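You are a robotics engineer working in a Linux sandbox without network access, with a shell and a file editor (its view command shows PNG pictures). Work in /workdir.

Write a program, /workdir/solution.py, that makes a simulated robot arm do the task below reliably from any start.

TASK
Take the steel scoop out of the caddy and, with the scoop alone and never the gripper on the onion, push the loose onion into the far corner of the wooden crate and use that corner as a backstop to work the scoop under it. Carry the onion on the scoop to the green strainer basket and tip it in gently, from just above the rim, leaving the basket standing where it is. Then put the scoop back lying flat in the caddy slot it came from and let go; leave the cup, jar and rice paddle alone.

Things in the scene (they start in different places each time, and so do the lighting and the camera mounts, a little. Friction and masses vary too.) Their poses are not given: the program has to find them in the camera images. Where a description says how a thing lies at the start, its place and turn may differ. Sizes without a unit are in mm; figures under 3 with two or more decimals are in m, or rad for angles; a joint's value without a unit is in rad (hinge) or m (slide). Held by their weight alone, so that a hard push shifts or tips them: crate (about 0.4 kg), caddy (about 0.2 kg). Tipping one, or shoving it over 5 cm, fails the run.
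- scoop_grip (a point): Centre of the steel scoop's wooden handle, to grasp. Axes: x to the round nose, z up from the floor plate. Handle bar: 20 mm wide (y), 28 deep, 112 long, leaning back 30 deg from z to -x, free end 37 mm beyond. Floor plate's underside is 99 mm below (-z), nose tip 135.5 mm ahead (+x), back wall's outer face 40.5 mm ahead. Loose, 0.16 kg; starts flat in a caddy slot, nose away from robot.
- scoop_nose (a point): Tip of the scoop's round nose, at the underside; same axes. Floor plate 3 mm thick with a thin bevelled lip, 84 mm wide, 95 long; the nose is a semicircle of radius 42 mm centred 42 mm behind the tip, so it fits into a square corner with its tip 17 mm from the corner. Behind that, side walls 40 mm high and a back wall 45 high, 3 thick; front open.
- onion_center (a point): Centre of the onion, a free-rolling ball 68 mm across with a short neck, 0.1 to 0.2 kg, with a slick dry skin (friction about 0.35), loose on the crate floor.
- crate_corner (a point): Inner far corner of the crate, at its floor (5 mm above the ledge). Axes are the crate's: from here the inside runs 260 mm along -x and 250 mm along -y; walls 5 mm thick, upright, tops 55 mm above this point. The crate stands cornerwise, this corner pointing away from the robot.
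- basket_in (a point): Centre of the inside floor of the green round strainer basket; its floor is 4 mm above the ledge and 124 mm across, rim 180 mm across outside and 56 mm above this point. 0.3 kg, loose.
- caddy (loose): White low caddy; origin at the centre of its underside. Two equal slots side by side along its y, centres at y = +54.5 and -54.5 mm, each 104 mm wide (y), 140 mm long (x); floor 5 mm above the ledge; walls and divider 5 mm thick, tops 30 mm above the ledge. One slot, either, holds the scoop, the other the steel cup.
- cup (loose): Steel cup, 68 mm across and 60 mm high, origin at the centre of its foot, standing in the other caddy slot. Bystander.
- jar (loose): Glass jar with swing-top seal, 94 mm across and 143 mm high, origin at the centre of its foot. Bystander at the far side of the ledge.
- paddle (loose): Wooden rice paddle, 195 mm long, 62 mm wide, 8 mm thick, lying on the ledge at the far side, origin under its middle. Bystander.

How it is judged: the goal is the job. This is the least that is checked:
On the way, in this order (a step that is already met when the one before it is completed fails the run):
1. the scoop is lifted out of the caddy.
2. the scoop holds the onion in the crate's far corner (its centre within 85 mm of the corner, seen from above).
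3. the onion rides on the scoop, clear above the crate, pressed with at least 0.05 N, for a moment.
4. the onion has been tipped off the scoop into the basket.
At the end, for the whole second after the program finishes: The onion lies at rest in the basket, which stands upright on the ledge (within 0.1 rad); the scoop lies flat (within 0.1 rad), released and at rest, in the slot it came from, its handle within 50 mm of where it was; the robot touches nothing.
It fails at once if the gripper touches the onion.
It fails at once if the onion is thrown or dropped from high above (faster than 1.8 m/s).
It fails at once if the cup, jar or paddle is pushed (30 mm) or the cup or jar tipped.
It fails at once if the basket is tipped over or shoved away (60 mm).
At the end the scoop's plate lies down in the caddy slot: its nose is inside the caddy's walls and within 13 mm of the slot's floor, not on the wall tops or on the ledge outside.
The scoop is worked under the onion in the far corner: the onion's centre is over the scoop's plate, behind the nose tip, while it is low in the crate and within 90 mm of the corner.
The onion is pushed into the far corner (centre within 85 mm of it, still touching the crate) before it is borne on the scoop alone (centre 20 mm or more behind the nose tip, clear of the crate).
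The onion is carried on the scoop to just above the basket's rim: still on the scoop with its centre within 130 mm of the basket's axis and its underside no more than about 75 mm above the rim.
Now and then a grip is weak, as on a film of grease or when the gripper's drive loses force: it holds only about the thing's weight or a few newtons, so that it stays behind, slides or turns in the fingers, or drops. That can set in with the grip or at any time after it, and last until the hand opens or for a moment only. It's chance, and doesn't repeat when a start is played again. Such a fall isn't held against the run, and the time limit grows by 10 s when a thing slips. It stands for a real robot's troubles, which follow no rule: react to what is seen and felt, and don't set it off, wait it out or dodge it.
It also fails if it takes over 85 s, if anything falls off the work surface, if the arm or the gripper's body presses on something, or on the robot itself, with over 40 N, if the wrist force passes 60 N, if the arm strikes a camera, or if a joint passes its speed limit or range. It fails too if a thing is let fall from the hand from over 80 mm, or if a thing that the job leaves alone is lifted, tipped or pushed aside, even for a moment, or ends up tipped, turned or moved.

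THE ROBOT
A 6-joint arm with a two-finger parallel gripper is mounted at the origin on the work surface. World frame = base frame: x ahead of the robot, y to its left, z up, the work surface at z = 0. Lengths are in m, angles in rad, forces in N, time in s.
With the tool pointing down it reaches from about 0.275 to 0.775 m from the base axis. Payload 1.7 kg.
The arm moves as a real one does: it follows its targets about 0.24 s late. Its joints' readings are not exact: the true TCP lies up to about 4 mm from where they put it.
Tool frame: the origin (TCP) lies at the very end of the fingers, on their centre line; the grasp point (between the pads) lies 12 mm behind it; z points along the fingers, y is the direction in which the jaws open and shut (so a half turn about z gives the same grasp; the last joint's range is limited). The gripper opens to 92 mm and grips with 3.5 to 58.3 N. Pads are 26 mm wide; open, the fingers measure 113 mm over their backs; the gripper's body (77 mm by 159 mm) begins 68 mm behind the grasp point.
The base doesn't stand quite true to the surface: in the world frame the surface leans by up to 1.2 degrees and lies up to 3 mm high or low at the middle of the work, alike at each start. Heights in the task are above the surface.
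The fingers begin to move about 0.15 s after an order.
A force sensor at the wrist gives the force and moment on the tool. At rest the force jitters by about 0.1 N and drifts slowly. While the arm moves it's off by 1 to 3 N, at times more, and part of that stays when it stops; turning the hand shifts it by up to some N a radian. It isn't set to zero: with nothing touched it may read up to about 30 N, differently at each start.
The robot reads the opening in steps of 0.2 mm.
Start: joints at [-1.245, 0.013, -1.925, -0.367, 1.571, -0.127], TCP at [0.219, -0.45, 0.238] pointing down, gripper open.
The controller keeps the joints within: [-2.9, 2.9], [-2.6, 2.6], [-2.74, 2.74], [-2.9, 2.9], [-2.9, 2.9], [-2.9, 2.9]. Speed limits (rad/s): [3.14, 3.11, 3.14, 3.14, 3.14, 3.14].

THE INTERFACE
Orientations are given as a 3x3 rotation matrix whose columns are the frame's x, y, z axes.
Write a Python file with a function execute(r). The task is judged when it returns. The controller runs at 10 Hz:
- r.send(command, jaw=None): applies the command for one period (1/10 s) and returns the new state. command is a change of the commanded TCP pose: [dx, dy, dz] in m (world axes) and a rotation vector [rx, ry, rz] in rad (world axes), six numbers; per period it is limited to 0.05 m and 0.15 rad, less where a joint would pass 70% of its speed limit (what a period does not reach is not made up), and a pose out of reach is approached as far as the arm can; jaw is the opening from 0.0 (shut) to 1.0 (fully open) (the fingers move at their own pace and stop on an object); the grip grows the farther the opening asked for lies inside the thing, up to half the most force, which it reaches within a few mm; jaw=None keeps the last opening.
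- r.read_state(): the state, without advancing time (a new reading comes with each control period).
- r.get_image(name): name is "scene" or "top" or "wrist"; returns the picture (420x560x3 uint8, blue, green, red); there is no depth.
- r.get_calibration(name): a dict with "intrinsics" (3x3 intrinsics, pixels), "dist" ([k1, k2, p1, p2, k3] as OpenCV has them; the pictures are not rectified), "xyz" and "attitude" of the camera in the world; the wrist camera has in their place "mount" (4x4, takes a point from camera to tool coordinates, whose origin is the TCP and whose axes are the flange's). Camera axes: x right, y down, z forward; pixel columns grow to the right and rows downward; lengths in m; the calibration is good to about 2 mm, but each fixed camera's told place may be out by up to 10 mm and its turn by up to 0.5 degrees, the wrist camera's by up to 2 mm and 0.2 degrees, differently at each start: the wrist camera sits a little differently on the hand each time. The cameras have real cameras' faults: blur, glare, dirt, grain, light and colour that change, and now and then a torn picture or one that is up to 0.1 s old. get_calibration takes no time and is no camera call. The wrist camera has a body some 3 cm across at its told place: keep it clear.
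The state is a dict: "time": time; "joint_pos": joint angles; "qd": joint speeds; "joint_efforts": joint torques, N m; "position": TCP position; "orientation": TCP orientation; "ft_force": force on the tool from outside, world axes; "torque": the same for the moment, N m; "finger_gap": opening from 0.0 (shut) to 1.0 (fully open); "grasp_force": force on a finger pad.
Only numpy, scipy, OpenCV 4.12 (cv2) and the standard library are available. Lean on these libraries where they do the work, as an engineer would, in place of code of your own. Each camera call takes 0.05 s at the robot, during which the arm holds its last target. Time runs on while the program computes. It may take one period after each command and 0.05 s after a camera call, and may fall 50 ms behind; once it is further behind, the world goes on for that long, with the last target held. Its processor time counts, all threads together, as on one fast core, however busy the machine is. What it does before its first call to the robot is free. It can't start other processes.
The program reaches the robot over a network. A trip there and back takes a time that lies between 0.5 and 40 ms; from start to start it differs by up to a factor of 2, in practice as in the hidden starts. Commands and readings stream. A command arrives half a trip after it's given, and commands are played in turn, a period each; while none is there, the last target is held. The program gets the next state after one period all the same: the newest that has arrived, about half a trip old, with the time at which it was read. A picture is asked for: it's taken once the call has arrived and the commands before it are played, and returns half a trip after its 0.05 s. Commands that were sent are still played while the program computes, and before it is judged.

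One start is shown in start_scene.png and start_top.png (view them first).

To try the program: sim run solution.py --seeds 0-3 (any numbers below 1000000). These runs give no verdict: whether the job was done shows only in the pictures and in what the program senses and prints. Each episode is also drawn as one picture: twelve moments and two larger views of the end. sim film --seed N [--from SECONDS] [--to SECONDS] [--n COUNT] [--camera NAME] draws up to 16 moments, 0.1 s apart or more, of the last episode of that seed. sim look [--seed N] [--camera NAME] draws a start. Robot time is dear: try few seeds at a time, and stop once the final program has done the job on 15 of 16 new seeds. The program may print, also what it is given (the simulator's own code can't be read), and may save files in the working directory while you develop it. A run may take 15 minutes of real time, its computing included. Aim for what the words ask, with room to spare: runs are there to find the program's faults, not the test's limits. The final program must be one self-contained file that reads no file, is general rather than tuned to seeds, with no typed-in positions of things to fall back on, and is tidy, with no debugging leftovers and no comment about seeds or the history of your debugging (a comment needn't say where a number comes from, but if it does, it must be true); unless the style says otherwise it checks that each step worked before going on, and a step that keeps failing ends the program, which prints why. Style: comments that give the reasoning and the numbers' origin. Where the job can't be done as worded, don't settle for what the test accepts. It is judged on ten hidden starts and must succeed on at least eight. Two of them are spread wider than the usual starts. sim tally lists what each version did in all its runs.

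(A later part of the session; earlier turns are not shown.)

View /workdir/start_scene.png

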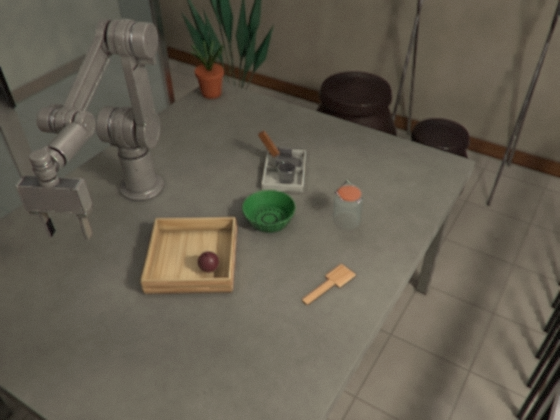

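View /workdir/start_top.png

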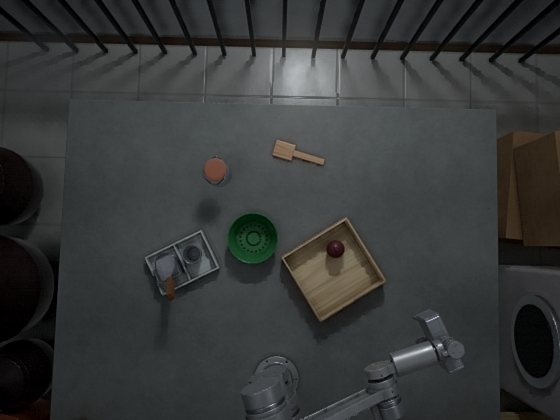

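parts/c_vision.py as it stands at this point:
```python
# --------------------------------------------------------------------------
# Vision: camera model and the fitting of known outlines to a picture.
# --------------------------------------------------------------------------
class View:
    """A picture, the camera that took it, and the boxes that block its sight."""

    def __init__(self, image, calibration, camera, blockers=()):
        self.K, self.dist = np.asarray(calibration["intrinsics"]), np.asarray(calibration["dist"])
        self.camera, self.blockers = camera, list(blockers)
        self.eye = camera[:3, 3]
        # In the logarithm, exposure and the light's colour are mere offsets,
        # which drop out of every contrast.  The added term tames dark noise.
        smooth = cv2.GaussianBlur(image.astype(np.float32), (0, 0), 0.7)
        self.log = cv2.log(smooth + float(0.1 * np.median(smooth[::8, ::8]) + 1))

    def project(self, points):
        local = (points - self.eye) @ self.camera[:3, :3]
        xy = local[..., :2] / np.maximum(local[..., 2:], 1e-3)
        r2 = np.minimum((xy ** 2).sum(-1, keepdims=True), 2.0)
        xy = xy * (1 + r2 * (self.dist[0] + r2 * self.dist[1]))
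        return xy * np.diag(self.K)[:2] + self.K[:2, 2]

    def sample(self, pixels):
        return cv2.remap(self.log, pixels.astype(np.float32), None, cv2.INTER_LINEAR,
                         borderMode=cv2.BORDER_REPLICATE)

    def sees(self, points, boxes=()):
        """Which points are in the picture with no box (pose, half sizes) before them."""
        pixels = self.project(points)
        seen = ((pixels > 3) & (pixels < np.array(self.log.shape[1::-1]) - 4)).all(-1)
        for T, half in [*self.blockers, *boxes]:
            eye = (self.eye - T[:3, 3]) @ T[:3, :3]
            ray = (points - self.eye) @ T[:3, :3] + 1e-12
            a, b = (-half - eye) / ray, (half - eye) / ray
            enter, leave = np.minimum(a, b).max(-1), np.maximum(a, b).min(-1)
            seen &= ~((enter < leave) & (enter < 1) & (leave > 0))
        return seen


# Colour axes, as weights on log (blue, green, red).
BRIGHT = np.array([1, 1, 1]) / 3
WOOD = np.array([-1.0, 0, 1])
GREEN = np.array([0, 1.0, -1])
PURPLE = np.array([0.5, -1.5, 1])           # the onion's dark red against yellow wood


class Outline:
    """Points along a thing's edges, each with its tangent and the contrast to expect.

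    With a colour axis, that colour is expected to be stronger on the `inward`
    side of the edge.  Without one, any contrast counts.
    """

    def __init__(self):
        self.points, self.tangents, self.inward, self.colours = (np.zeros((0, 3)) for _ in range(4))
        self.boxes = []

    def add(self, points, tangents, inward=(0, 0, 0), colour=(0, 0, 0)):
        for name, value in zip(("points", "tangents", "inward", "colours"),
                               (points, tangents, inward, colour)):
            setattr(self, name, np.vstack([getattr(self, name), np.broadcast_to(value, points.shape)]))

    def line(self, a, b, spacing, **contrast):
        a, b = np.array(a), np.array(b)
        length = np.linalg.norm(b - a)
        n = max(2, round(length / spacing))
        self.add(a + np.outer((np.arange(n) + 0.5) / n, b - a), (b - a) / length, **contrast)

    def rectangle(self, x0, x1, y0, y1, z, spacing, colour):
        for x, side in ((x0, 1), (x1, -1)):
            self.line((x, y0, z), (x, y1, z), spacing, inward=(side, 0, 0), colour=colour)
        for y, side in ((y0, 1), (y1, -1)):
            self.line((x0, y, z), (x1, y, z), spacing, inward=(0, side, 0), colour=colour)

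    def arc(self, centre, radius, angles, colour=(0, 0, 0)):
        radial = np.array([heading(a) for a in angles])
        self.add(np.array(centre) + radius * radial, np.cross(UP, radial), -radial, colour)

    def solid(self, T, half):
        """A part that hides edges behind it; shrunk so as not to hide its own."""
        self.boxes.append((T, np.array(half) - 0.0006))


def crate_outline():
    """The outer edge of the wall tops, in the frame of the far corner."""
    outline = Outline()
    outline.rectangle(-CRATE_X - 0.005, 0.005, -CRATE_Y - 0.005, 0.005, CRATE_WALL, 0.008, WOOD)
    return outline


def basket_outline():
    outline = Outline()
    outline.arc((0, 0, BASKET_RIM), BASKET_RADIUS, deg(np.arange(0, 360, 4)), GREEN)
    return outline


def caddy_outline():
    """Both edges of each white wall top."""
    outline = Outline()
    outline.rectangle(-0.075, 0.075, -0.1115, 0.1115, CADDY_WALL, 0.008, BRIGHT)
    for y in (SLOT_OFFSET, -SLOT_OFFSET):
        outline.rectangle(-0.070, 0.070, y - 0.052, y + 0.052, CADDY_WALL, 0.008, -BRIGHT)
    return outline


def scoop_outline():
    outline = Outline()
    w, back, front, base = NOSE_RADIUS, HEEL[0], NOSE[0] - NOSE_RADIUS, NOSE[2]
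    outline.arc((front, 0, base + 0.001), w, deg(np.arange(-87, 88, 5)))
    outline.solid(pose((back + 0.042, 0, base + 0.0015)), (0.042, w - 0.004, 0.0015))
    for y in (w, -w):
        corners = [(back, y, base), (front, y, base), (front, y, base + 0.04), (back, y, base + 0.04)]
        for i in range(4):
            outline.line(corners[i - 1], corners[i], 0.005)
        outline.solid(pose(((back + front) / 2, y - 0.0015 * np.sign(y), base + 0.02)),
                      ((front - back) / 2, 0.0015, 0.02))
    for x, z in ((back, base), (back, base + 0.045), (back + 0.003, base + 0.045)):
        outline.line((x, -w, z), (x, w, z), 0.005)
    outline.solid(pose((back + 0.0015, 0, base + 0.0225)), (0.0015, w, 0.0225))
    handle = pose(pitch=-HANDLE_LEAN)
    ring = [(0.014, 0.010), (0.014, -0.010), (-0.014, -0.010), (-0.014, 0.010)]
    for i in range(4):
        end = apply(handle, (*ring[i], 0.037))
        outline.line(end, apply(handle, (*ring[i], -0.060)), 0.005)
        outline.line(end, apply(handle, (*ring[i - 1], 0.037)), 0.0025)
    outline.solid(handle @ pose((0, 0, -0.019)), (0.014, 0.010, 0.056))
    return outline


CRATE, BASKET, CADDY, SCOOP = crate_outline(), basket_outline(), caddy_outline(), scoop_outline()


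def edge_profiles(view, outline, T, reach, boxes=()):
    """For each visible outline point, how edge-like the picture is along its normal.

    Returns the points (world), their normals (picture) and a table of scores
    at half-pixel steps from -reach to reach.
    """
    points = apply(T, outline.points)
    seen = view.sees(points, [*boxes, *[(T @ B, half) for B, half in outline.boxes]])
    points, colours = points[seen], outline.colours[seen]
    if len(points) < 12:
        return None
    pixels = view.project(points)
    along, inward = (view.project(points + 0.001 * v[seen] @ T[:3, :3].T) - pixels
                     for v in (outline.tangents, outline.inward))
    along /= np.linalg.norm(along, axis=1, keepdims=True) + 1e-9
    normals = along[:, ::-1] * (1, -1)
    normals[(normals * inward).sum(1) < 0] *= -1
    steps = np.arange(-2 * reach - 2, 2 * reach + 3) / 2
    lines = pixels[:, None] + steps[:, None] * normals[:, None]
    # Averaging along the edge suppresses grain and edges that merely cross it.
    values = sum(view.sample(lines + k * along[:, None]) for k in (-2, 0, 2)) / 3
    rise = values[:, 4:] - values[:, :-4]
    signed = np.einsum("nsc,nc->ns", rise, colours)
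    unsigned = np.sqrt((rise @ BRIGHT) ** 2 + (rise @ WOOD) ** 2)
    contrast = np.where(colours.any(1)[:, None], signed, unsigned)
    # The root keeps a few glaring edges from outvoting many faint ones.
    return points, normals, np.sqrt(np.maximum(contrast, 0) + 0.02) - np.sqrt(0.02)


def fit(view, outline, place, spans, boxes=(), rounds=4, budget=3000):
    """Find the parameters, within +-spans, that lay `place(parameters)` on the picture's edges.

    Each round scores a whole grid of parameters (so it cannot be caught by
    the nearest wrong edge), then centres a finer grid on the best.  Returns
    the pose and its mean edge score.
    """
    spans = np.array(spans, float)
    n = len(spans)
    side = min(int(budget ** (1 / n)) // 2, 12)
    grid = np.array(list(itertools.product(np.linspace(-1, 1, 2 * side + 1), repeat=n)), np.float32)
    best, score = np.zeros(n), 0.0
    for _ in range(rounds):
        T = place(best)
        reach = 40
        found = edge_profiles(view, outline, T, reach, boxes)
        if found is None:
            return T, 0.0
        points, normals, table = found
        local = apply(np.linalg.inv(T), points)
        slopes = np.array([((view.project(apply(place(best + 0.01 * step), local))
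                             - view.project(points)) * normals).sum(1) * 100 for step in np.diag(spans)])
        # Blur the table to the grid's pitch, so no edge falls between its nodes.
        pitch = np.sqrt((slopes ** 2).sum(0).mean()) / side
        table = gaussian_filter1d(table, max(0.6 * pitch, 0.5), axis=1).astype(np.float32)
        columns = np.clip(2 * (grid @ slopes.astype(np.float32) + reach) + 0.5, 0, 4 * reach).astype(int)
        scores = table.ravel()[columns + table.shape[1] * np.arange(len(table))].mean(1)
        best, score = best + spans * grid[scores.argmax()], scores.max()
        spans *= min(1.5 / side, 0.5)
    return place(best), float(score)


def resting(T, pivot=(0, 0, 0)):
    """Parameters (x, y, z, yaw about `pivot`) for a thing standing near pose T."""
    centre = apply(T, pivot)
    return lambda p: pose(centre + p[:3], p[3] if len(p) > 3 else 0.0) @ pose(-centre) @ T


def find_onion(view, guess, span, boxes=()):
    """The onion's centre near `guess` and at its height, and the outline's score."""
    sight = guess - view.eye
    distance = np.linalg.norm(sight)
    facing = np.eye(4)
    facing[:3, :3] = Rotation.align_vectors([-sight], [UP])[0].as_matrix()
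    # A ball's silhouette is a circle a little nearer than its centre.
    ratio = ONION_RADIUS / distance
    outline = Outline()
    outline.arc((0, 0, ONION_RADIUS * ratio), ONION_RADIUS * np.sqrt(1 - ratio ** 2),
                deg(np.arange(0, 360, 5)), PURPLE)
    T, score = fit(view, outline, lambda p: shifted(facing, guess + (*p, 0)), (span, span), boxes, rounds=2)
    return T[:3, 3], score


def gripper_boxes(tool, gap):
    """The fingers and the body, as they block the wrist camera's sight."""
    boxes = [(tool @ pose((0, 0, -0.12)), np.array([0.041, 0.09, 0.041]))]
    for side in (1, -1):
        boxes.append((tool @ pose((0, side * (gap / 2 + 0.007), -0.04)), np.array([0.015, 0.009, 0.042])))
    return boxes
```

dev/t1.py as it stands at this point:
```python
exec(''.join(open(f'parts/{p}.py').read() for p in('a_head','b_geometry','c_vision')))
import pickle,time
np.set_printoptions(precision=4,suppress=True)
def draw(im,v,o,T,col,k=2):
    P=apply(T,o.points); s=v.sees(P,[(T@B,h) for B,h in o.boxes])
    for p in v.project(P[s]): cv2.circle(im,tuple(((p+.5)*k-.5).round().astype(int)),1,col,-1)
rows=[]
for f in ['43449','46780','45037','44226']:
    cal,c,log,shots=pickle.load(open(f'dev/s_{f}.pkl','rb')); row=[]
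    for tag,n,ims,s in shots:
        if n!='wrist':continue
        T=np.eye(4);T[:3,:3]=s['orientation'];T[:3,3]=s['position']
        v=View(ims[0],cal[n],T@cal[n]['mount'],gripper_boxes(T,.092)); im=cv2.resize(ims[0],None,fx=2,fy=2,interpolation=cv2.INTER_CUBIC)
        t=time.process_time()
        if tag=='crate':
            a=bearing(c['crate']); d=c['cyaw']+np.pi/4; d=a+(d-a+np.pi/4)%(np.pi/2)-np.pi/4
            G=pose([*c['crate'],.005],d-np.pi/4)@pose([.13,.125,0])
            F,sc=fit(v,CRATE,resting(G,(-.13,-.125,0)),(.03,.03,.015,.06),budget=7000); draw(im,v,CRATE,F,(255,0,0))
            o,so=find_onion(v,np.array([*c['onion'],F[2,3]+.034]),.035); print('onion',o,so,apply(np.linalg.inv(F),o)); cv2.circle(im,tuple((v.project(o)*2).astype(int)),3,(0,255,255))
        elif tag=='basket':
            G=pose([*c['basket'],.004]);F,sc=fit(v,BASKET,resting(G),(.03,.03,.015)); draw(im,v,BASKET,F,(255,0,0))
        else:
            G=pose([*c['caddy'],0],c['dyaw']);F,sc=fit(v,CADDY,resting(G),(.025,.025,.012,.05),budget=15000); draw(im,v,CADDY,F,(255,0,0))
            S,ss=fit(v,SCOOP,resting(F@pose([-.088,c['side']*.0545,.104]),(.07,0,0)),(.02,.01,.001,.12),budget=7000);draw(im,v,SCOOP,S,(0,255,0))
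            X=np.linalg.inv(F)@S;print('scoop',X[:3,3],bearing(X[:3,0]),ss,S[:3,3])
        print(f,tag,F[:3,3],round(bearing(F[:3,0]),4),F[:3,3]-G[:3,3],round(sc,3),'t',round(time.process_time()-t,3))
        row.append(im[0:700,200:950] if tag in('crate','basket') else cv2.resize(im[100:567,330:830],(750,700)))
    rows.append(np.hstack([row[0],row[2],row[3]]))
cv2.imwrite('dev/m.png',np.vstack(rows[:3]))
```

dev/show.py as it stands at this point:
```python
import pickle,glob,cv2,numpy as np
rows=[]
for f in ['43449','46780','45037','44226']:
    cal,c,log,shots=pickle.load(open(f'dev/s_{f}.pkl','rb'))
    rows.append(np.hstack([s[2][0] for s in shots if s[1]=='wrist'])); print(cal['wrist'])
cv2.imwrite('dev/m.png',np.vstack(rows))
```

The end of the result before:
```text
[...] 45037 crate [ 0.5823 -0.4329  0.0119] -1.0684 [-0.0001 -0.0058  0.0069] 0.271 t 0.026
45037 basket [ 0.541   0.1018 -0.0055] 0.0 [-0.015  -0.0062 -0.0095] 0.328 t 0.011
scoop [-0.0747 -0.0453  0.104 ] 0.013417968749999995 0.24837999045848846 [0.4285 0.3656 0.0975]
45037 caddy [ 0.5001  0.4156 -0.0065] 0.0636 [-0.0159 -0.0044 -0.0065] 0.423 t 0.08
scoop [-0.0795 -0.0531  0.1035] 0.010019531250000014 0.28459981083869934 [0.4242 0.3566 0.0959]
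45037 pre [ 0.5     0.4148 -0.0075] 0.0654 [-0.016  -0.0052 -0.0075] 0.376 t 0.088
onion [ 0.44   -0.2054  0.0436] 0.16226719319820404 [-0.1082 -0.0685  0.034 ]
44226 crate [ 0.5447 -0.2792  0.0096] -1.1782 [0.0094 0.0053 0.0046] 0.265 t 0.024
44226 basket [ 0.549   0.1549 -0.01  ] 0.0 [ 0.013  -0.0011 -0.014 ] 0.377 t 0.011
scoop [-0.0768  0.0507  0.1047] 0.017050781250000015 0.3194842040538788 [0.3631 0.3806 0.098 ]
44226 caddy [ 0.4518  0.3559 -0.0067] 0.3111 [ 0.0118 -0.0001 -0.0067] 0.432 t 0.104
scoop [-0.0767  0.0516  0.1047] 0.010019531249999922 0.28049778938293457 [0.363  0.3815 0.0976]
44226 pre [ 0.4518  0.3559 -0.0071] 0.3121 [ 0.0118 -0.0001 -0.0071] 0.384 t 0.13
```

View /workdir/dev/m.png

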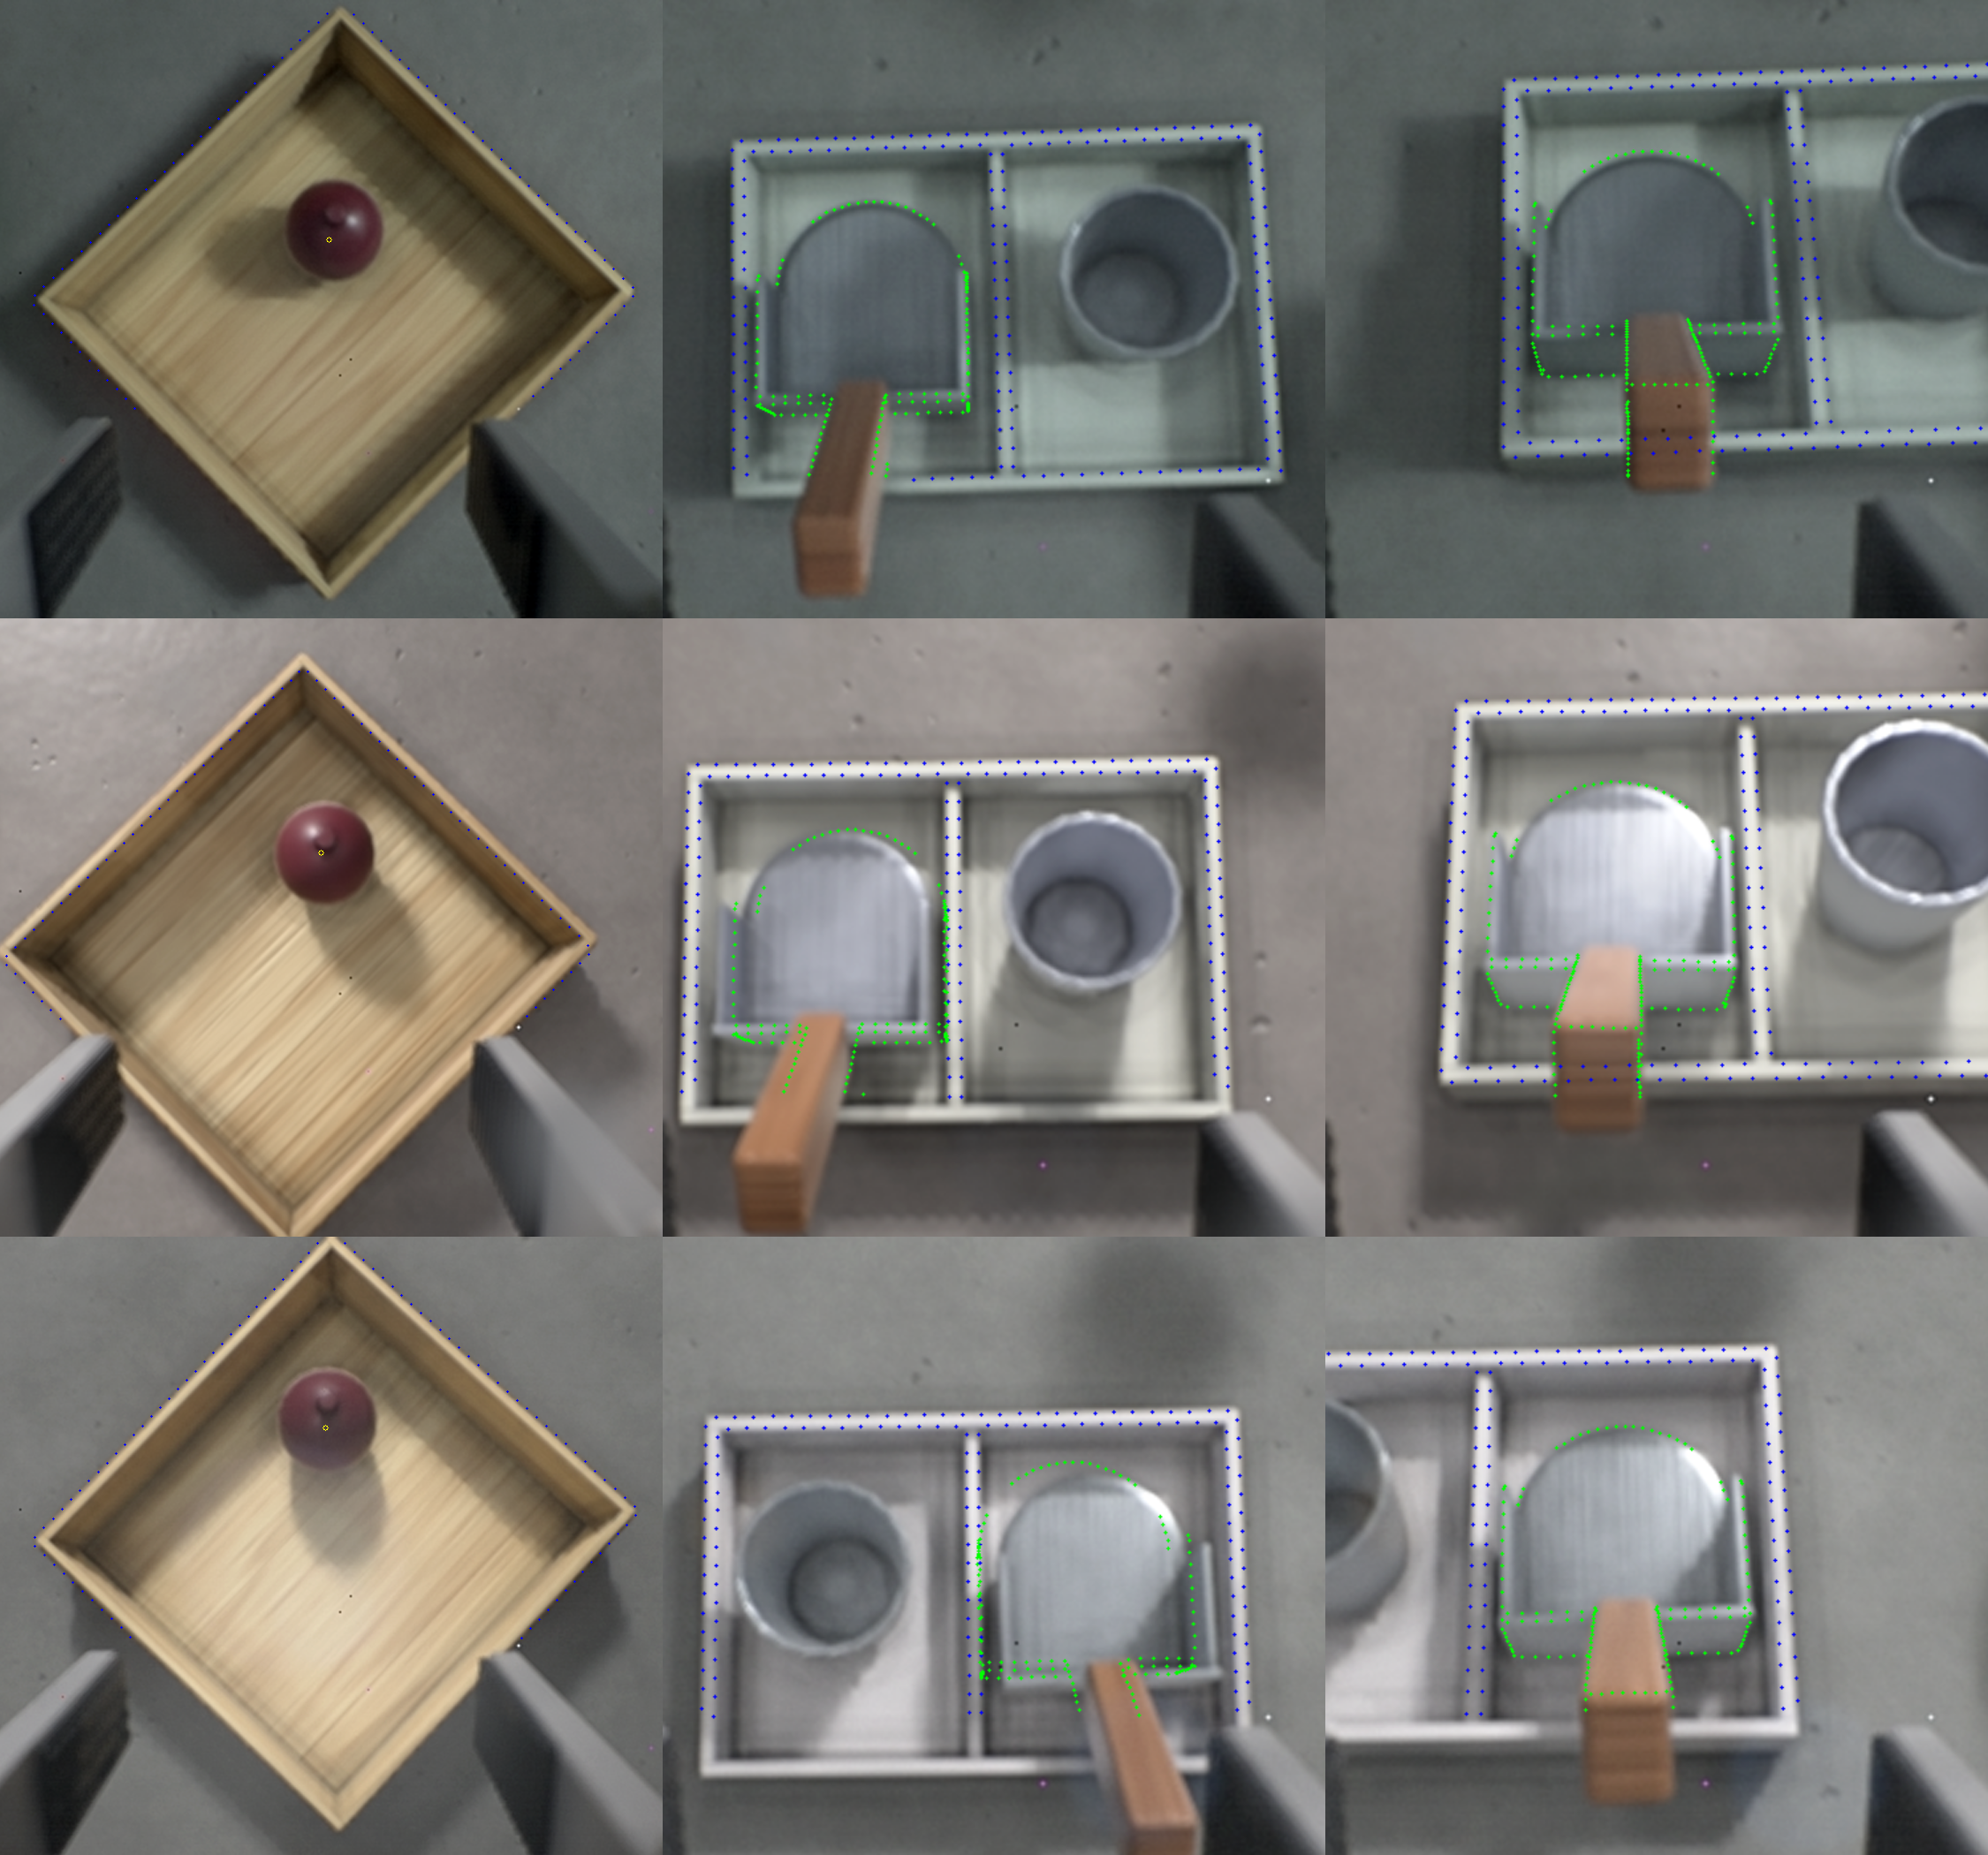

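```bash
cd /workdir; python3 - <<'E'
p='parts/c_vision.py'; s=open(p).read()
s=s.replace('''        self.log = cv2.log(smooth + float(0.1 * np.median(smooth[::8, ::8]) + 1))
''','''        blue, green, red = cv2.split(cv2.log(smooth + float(0.1 * np.median(smooth[::8, ::8]) + 1)))
        # Wood counts alike whether lit or shaded: its yellowness, measured
        # from the grey parts of the picture, is capped.
        yellow = red - blue
        wood = np.minimum(yellow - np.percentile(yellow[::8, ::8], 25), 0.3).astype(np.float32)
        self.channels = cv2.merge([blue, green, red, wood])
''')
s=s.replace('cv2.remap(self.log,','cv2.remap(self.channels,').replace('self.log.shape','self.channels.shape')
s=s[:s.index('# Colour axes')]+'''# Colour axes, as weights on a view's channels.
ANY = np.zeros(4)
BRIGHT = np.array([1, 1, 1, 0]) / 3
YELLOW = np.array([-1.0, 0, 1, 0])
RED = np.array([0, -1.0, 1, 0])
GREEN = -RED
PURPLE = np.array([1.0, -2, 1, 0])          # high on the onion, near zero on wood and steel
WOOD = np.array([0, 0, 0, 2.0])
'''+s[s.index('\n\nclass Outline'):]
s=s.replace('''        self.points, self.tangents, self.inward, self.colours = (np.zeros((0, 3)) for _ in range(4))
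''','''        self.points, self.tangents, self.inward, self.colours = (np.zeros((0, n)) for n in (3, 3, 3, 4))
''').replace('colour=(0, 0, 0)','colour=ANY').replace('''            setattr(self, name, np.vstack([getattr(self, name), np.broadcast_to(value, points.shape)]))''','''            old = getattr(self, name)
            setattr(self, name, np.vstack([old, np.broadcast_to(value, (len(points), old.shape[1]))]))''')
s=s.replace('(rise @ WOOD)','(rise @ YELLOW)')
s=s.replace('''        outline.line(end, apply(handle, (*ring[i], -0.060)), 0.005)
        outline.line(end, apply(handle, (*ring[i - 1], 0.037)), 0.0025)
''','''        other = apply(handle, (*ring[i - 1], 0.037))
        outline.line(end, apply(handle, (*ring[i], -0.060)), 0.004,
                     inward=-apply(handle, (*ring[i], 0)), colour=3 * RED)
        outline.line(end, other, 0.002, inward=0.023 * HANDLE_AXIS - (end + other) / 2, colour=3 * RED)
''')
a=s.index('def find_onion'); b=s.index('def gripper_boxes')
s=s[:a]+'''def find_onion(view, guess, span, plane=UP):
    """The onion's centre within `span` of `guess`, in the plane through it; None if not seen."""
    axes = Rotation.align_vectors([plane], [UP])[0].as_matrix()[:, :2]
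    facing = np.eye(4)
    facing[:3, :3] = Rotation.align_vectors([view.eye - guess], [UP])[0].as_matrix()
    # First the place where a disc of the onion's size is most purple against its surround ...
    circle = ONION_RADIUS * np.array([heading(a) for a in deg(np.arange(0, 360, 15))]) @ facing[:3, :3].T
    ticks = np.linspace(-span, span, 2 * int(span / 0.005) + 1)
    centres = guess + np.array(list(itertools.product(ticks, ticks))) @ axes.T
    inner, outer = (centres[:, None] + k * circle for k in (0.75, 1.25))
    seen = view.sees(inner) & view.sees(outer)
    step = (view.sample(view.project(inner)) - view.sample(view.project(outer))) @ PURPLE
    contrast = (np.clip(step, -0.6, 0.6) * seen).sum(1) / np.maximum(seen.sum(1), 8)
    if contrast.max() < 0.2:
        return None
    # ... then its silhouette, a circle slightly nearer than the ball's centre.
    centre = centres[contrast.argmax()]
    ratio = ONION_RADIUS / np.linalg.norm(view.eye - centre)
    outline = Outline()
    outline.arc((0, 0, ONION_RADIUS * ratio), ONION_RADIUS * np.sqrt(1 - ratio ** 2),
                deg(np.arange(0, 360, 5)), RED)
    facing[:3, :3] = Rotation.align_vectors([view.eye - centre], [UP])[0].as_matrix()
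    return fit(view, outline, lambda p: shifted(facing, centre + axes @ p), (0.008, 0.008), rounds=2)[0][:3, 3]


'''+s[b:]
s=s.replace("(tool @ pose((0, 0, -0.12)), np.array([0.041, 0.09, 0.041]))","(tool @ pose((0, 0, -0.15)), np.array([0.04, 0.09, 0.033]))")
open(p,'w').write(s)
p='dev/t1.py'; s=open(p).read()
s=s.replace("o,so=find_onion","so=0;o=find_onion")
open(p,'w').write(s)
E
OMP_NUM_THREADS=1 python3 dev/t1.py
```

View /workdir/dev/m.png

```text
onion [ 0.5491 -0.183   0.0459] 0 [-0.1015 -0.0923  0.034 ]
43449 crate [ 0.6846 -0.1615  0.0119] -0.5805 [-0.0005 -0.0115  0.0069] 0.405 t 0.052
43449 basket [ 0.5071  0.139  -0.0094] 0.0 [ 0.0071 -0.013  -0.0134] 0.385 t 0.014
scoop [-0.0798  0.058   0.103 ] -0.017695312500000015 0.328370600938797 [0.4129 0.4178 0.0959]
43449 caddy [ 0.5077  0.3904 -0.0071] 0.3469 [ 0.0077 -0.0136 -0.0071] 0.391 t 0.188
scoop [-0.0797  0.0584  0.1053] -0.01769531250000005 0.3357217609882355 [0.4127 0.418  0.0982]
43449 pre [ 0.5076  0.3902 -0.0071] 0.3473 [ 0.0076 -0.0138 -0.0071] 0.371 t 0.128
onion [ 0.427  -0.3343  0.0461] 0 [-0.0782 -0.0941  0.034 ]
46780 crate [ 0.5485 -0.3489  0.0121] -0.9964 [-0.0191  0.0161  0.0071] 0.379 t 0.035
46780 basket [ 0.6102  0.0032 -0.0083] 0.0 [ 0.0022  0.0072 -0.0123] 0.384 t 0.016
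scoop [-0.0785  0.0524  0.1031] -0.08033203124999999 0.3014915883541107 [0.3311 0.3697 0.0972]
46780 caddy [ 0.4208  0.3402 -0.0059] 0.2713 [-0.0032  0.0042 -0.0059] 0.427 t 0.12
scoop [-0.0807  0.0534  0.1027] -0.02044921874999998 0.28908786177635193 [0.329  0.3695 0.097 ]
46780 pre [ 0.4211  0.3398 -0.0057] 0.2731 [-0.0029  0.0038 -0.0057] 0.385 t 0.135
onion [ 0.4756 -0.3963  0.0461] 0 [-0.0833 -0.0756  0.034 ]
45037 crate [ 0.5819 -0.4331  0.0121] -1.0696 [-0.0005 -0.006   0.0071] 0.42 t 0.036
45037 basket [ 0.5408  0.1018 -0.0055] 0.0 [-0.0152 -0.0062 -0.0095] 0.331 t 0.014
scoop [-0.0794 -0.0534  0.103 ] 0.014414062500000007 0.3025667369365692 [0.4245 0.357  0.0965]
45037 caddy [ 0.5003  0.4156 -0.0065] 0.0663 [-0.0157 -0.0044 -0.0065] 0.416 t 0.114
scoop [-0.0793 -0.0532  0.1033] 0.007558593750000003 0.30906596779823303 [0.4245 0.3568 0.0958]
45037 pre [ 0.5001  0.415  -0.0075] 0.0654 [-0.0159 -0.005  -0.0075] 0.37 t 0.109
onion [ 0.4357 -0.2152  0.0451] 0 [-0.1004 -0.076   0.034 ]
44226 crate [ 0.5442 -0.2792  0.0111] -1.1804 [0.0089 0.0054 0.0061] 0.416 t 0.037
44226 basket [ 0.5489  0.1548 -0.0098] 0.0 [ 0.0129 -0.0012 -0.0138] 0.369 t 0.014
scoop [-0.076   0.0513  0.1028] 0.010664062499999996 0.3344433307647705 [0.3633 0.3816 0.096 ]
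44226 caddy [ 0.4514  0.3559 -0.0069] 0.3099 [ 0.0114 -0.0001 -0.0069] 0.433 t 0.116
scoop [-0.0755  0.0517  0.1026] 0.005332031249999938 0.3153940737247467 [0.364  0.3819 0.0956]
44226 pre [ 0.4518  0.3559 -0.0071] 0.3121 [ 0.0118 -0.0001 -0.0071] 0.384 t 0.118
```

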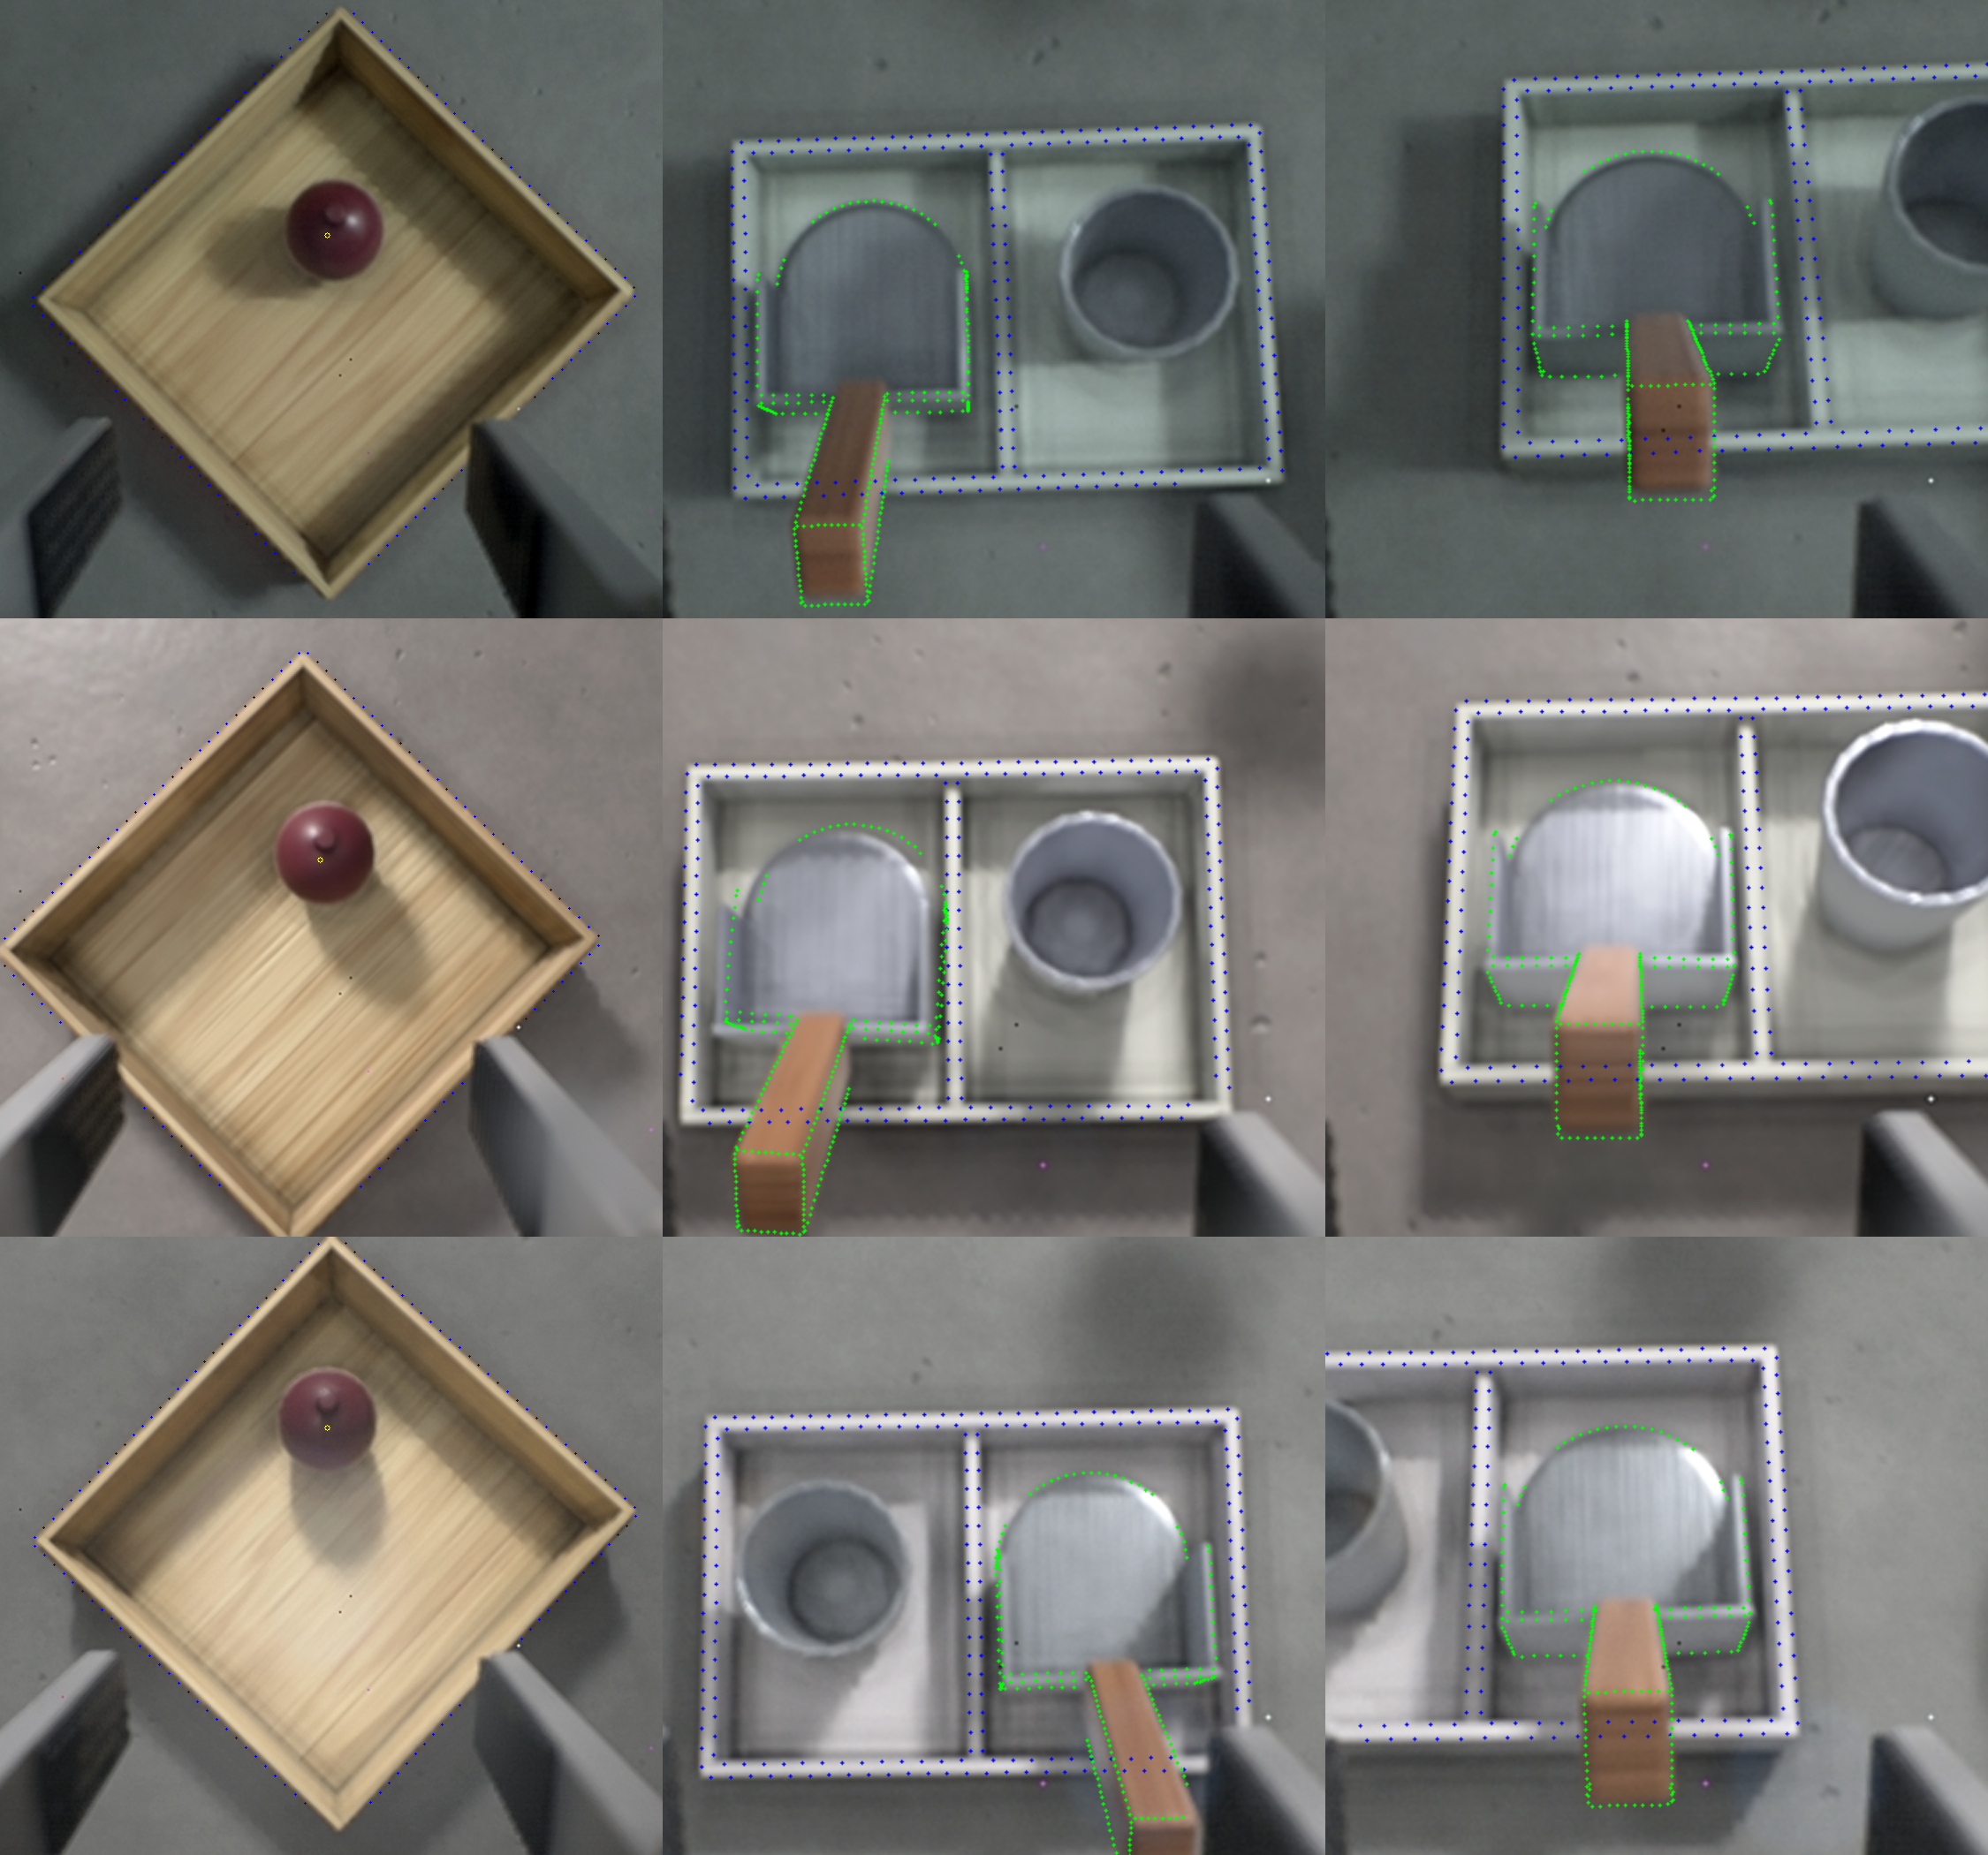

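```bash
cd /workdir; cat > dev/t2.py <<'E'
exec(''.join(open(f'parts/{p}.py').read() for p in('a_head','b_geometry','c_vision')))
import pickle,time
np.set_printoptions(precision=2,suppress=True,linewidth=200)
rows=[]
for f in ['43449','46780','45037','44226']:
    cal,c,log,shots=pickle.load(open(f'dev/s_{f}.pkl','rb')); row=[]
    for tag,n,ims,s in shots:
        if tag!='crate':continue
        T=np.eye(4);T[:3,:3]=s['orientation'];T[:3,3]=s['position']
        v=View(ims[0],cal[n],T@cal[n]['mount'],gripper_boxes(T,.092))
        o=find_onion(v,np.array([*c['onion'],.044]),.035); u=v.project(o); x,y=u.astype(int)
        im=cv2.resize(ims[0][y-45:y+45,x-45:x+45],None,fx=6,fy=6,interpolation=cv2.INTER_NEAREST)
        cv2.circle(im,tuple(((u-[x-45,y-45]+.5)*6).astype(int)),int(6*370*.034/np.linalg.norm(o-v.eye)),(0,255,255))
        rows.append(im); print(np.linalg.norm(o-v.eye)); print(ims[0][y-3,x-36:x+38:2,1]);print((v.channels[y-3,x-36:x+38:2]@RED))
cv2.imwrite('dev/m.png',np.hstack(rows))
E
python3 dev/t2.py
```

View /workdir/dev/m.png

```text
0.4363551244917058
[ 74  72  66  62  55  37  29  23  24  19  18  19  23  23  31  37  35  30  30  35  39  41  49  54  62  63  59  48  38  39  49  64 107 125 126 123 116]
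[0.08 0.09 0.11 0.14 0.19 0.29 0.4  0.46 0.47 0.53 0.54 0.53 0.5  0.48 0.42 0.39 0.41 0.47 0.53 0.49 0.46 0.43 0.38 0.34 0.3  0.31 0.36 0.46 0.57 0.56 0.46 0.29 0.12 0.07 0.06 0.06 0.07]
0.43572779686148255
[100  96 102 102  93  92  69  55  53  53  52  52  54  55  57  57  61  56  40  28  28  30  40  44  43  41  36  32  29  28  28  29  35  88 157 167 162]
[0.14 0.14 0.13 0.12 0.15 0.24 0.41 0.55 0.59 0.61 0.61 0.6  0.58 0.56 0.53 0.49 0.44 0.41 0.43 0.47 0.48 0.44 0.4  0.41 0.44 0.47 0.51 0.55 0.56 0.56 0.53 0.49 0.39 0.18 0.1  0.1  0.11]
0.4445035572498073
[108 104  98  96  99  83  56  56  55  55  56  57  56  62  67  76  73  61  57  56  60  62  60  60  56  55  57  55  56  55  53  60 103 161 167 159 156]
[0.09 0.09 0.09 0.1  0.13 0.19 0.29 0.33 0.35 0.35 0.35 0.34 0.33 0.3  0.27 0.22 0.2  0.19 0.2  0.2  0.19 0.19 0.22 0.25 0.28 0.28 0.27 0.27 0.25 0.24 0.23 0.19 0.13 0.09 0.09 0.09 0.1 ]
0.44194308344979044
[100  98  95  95  97  92 102  85  55  41  42  43  44  48  48  51  61  62  64  54  41  42  45  48  45  41  37  30  31  32  26  27  40  57 134 181 174]
[0.1  0.11 0.1  0.1  0.1  0.11 0.16 0.28 0.47 0.6  0.62 0.61 0.59 0.55 0.53 0.48 0.4  0.33 0.29 0.33 0.4  0.42 0.4  0.39 0.42 0.47 0.52 0.59 0.58 0.57 0.6  0.58 0.44 0.26 0.1  0.07 0.07]
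```

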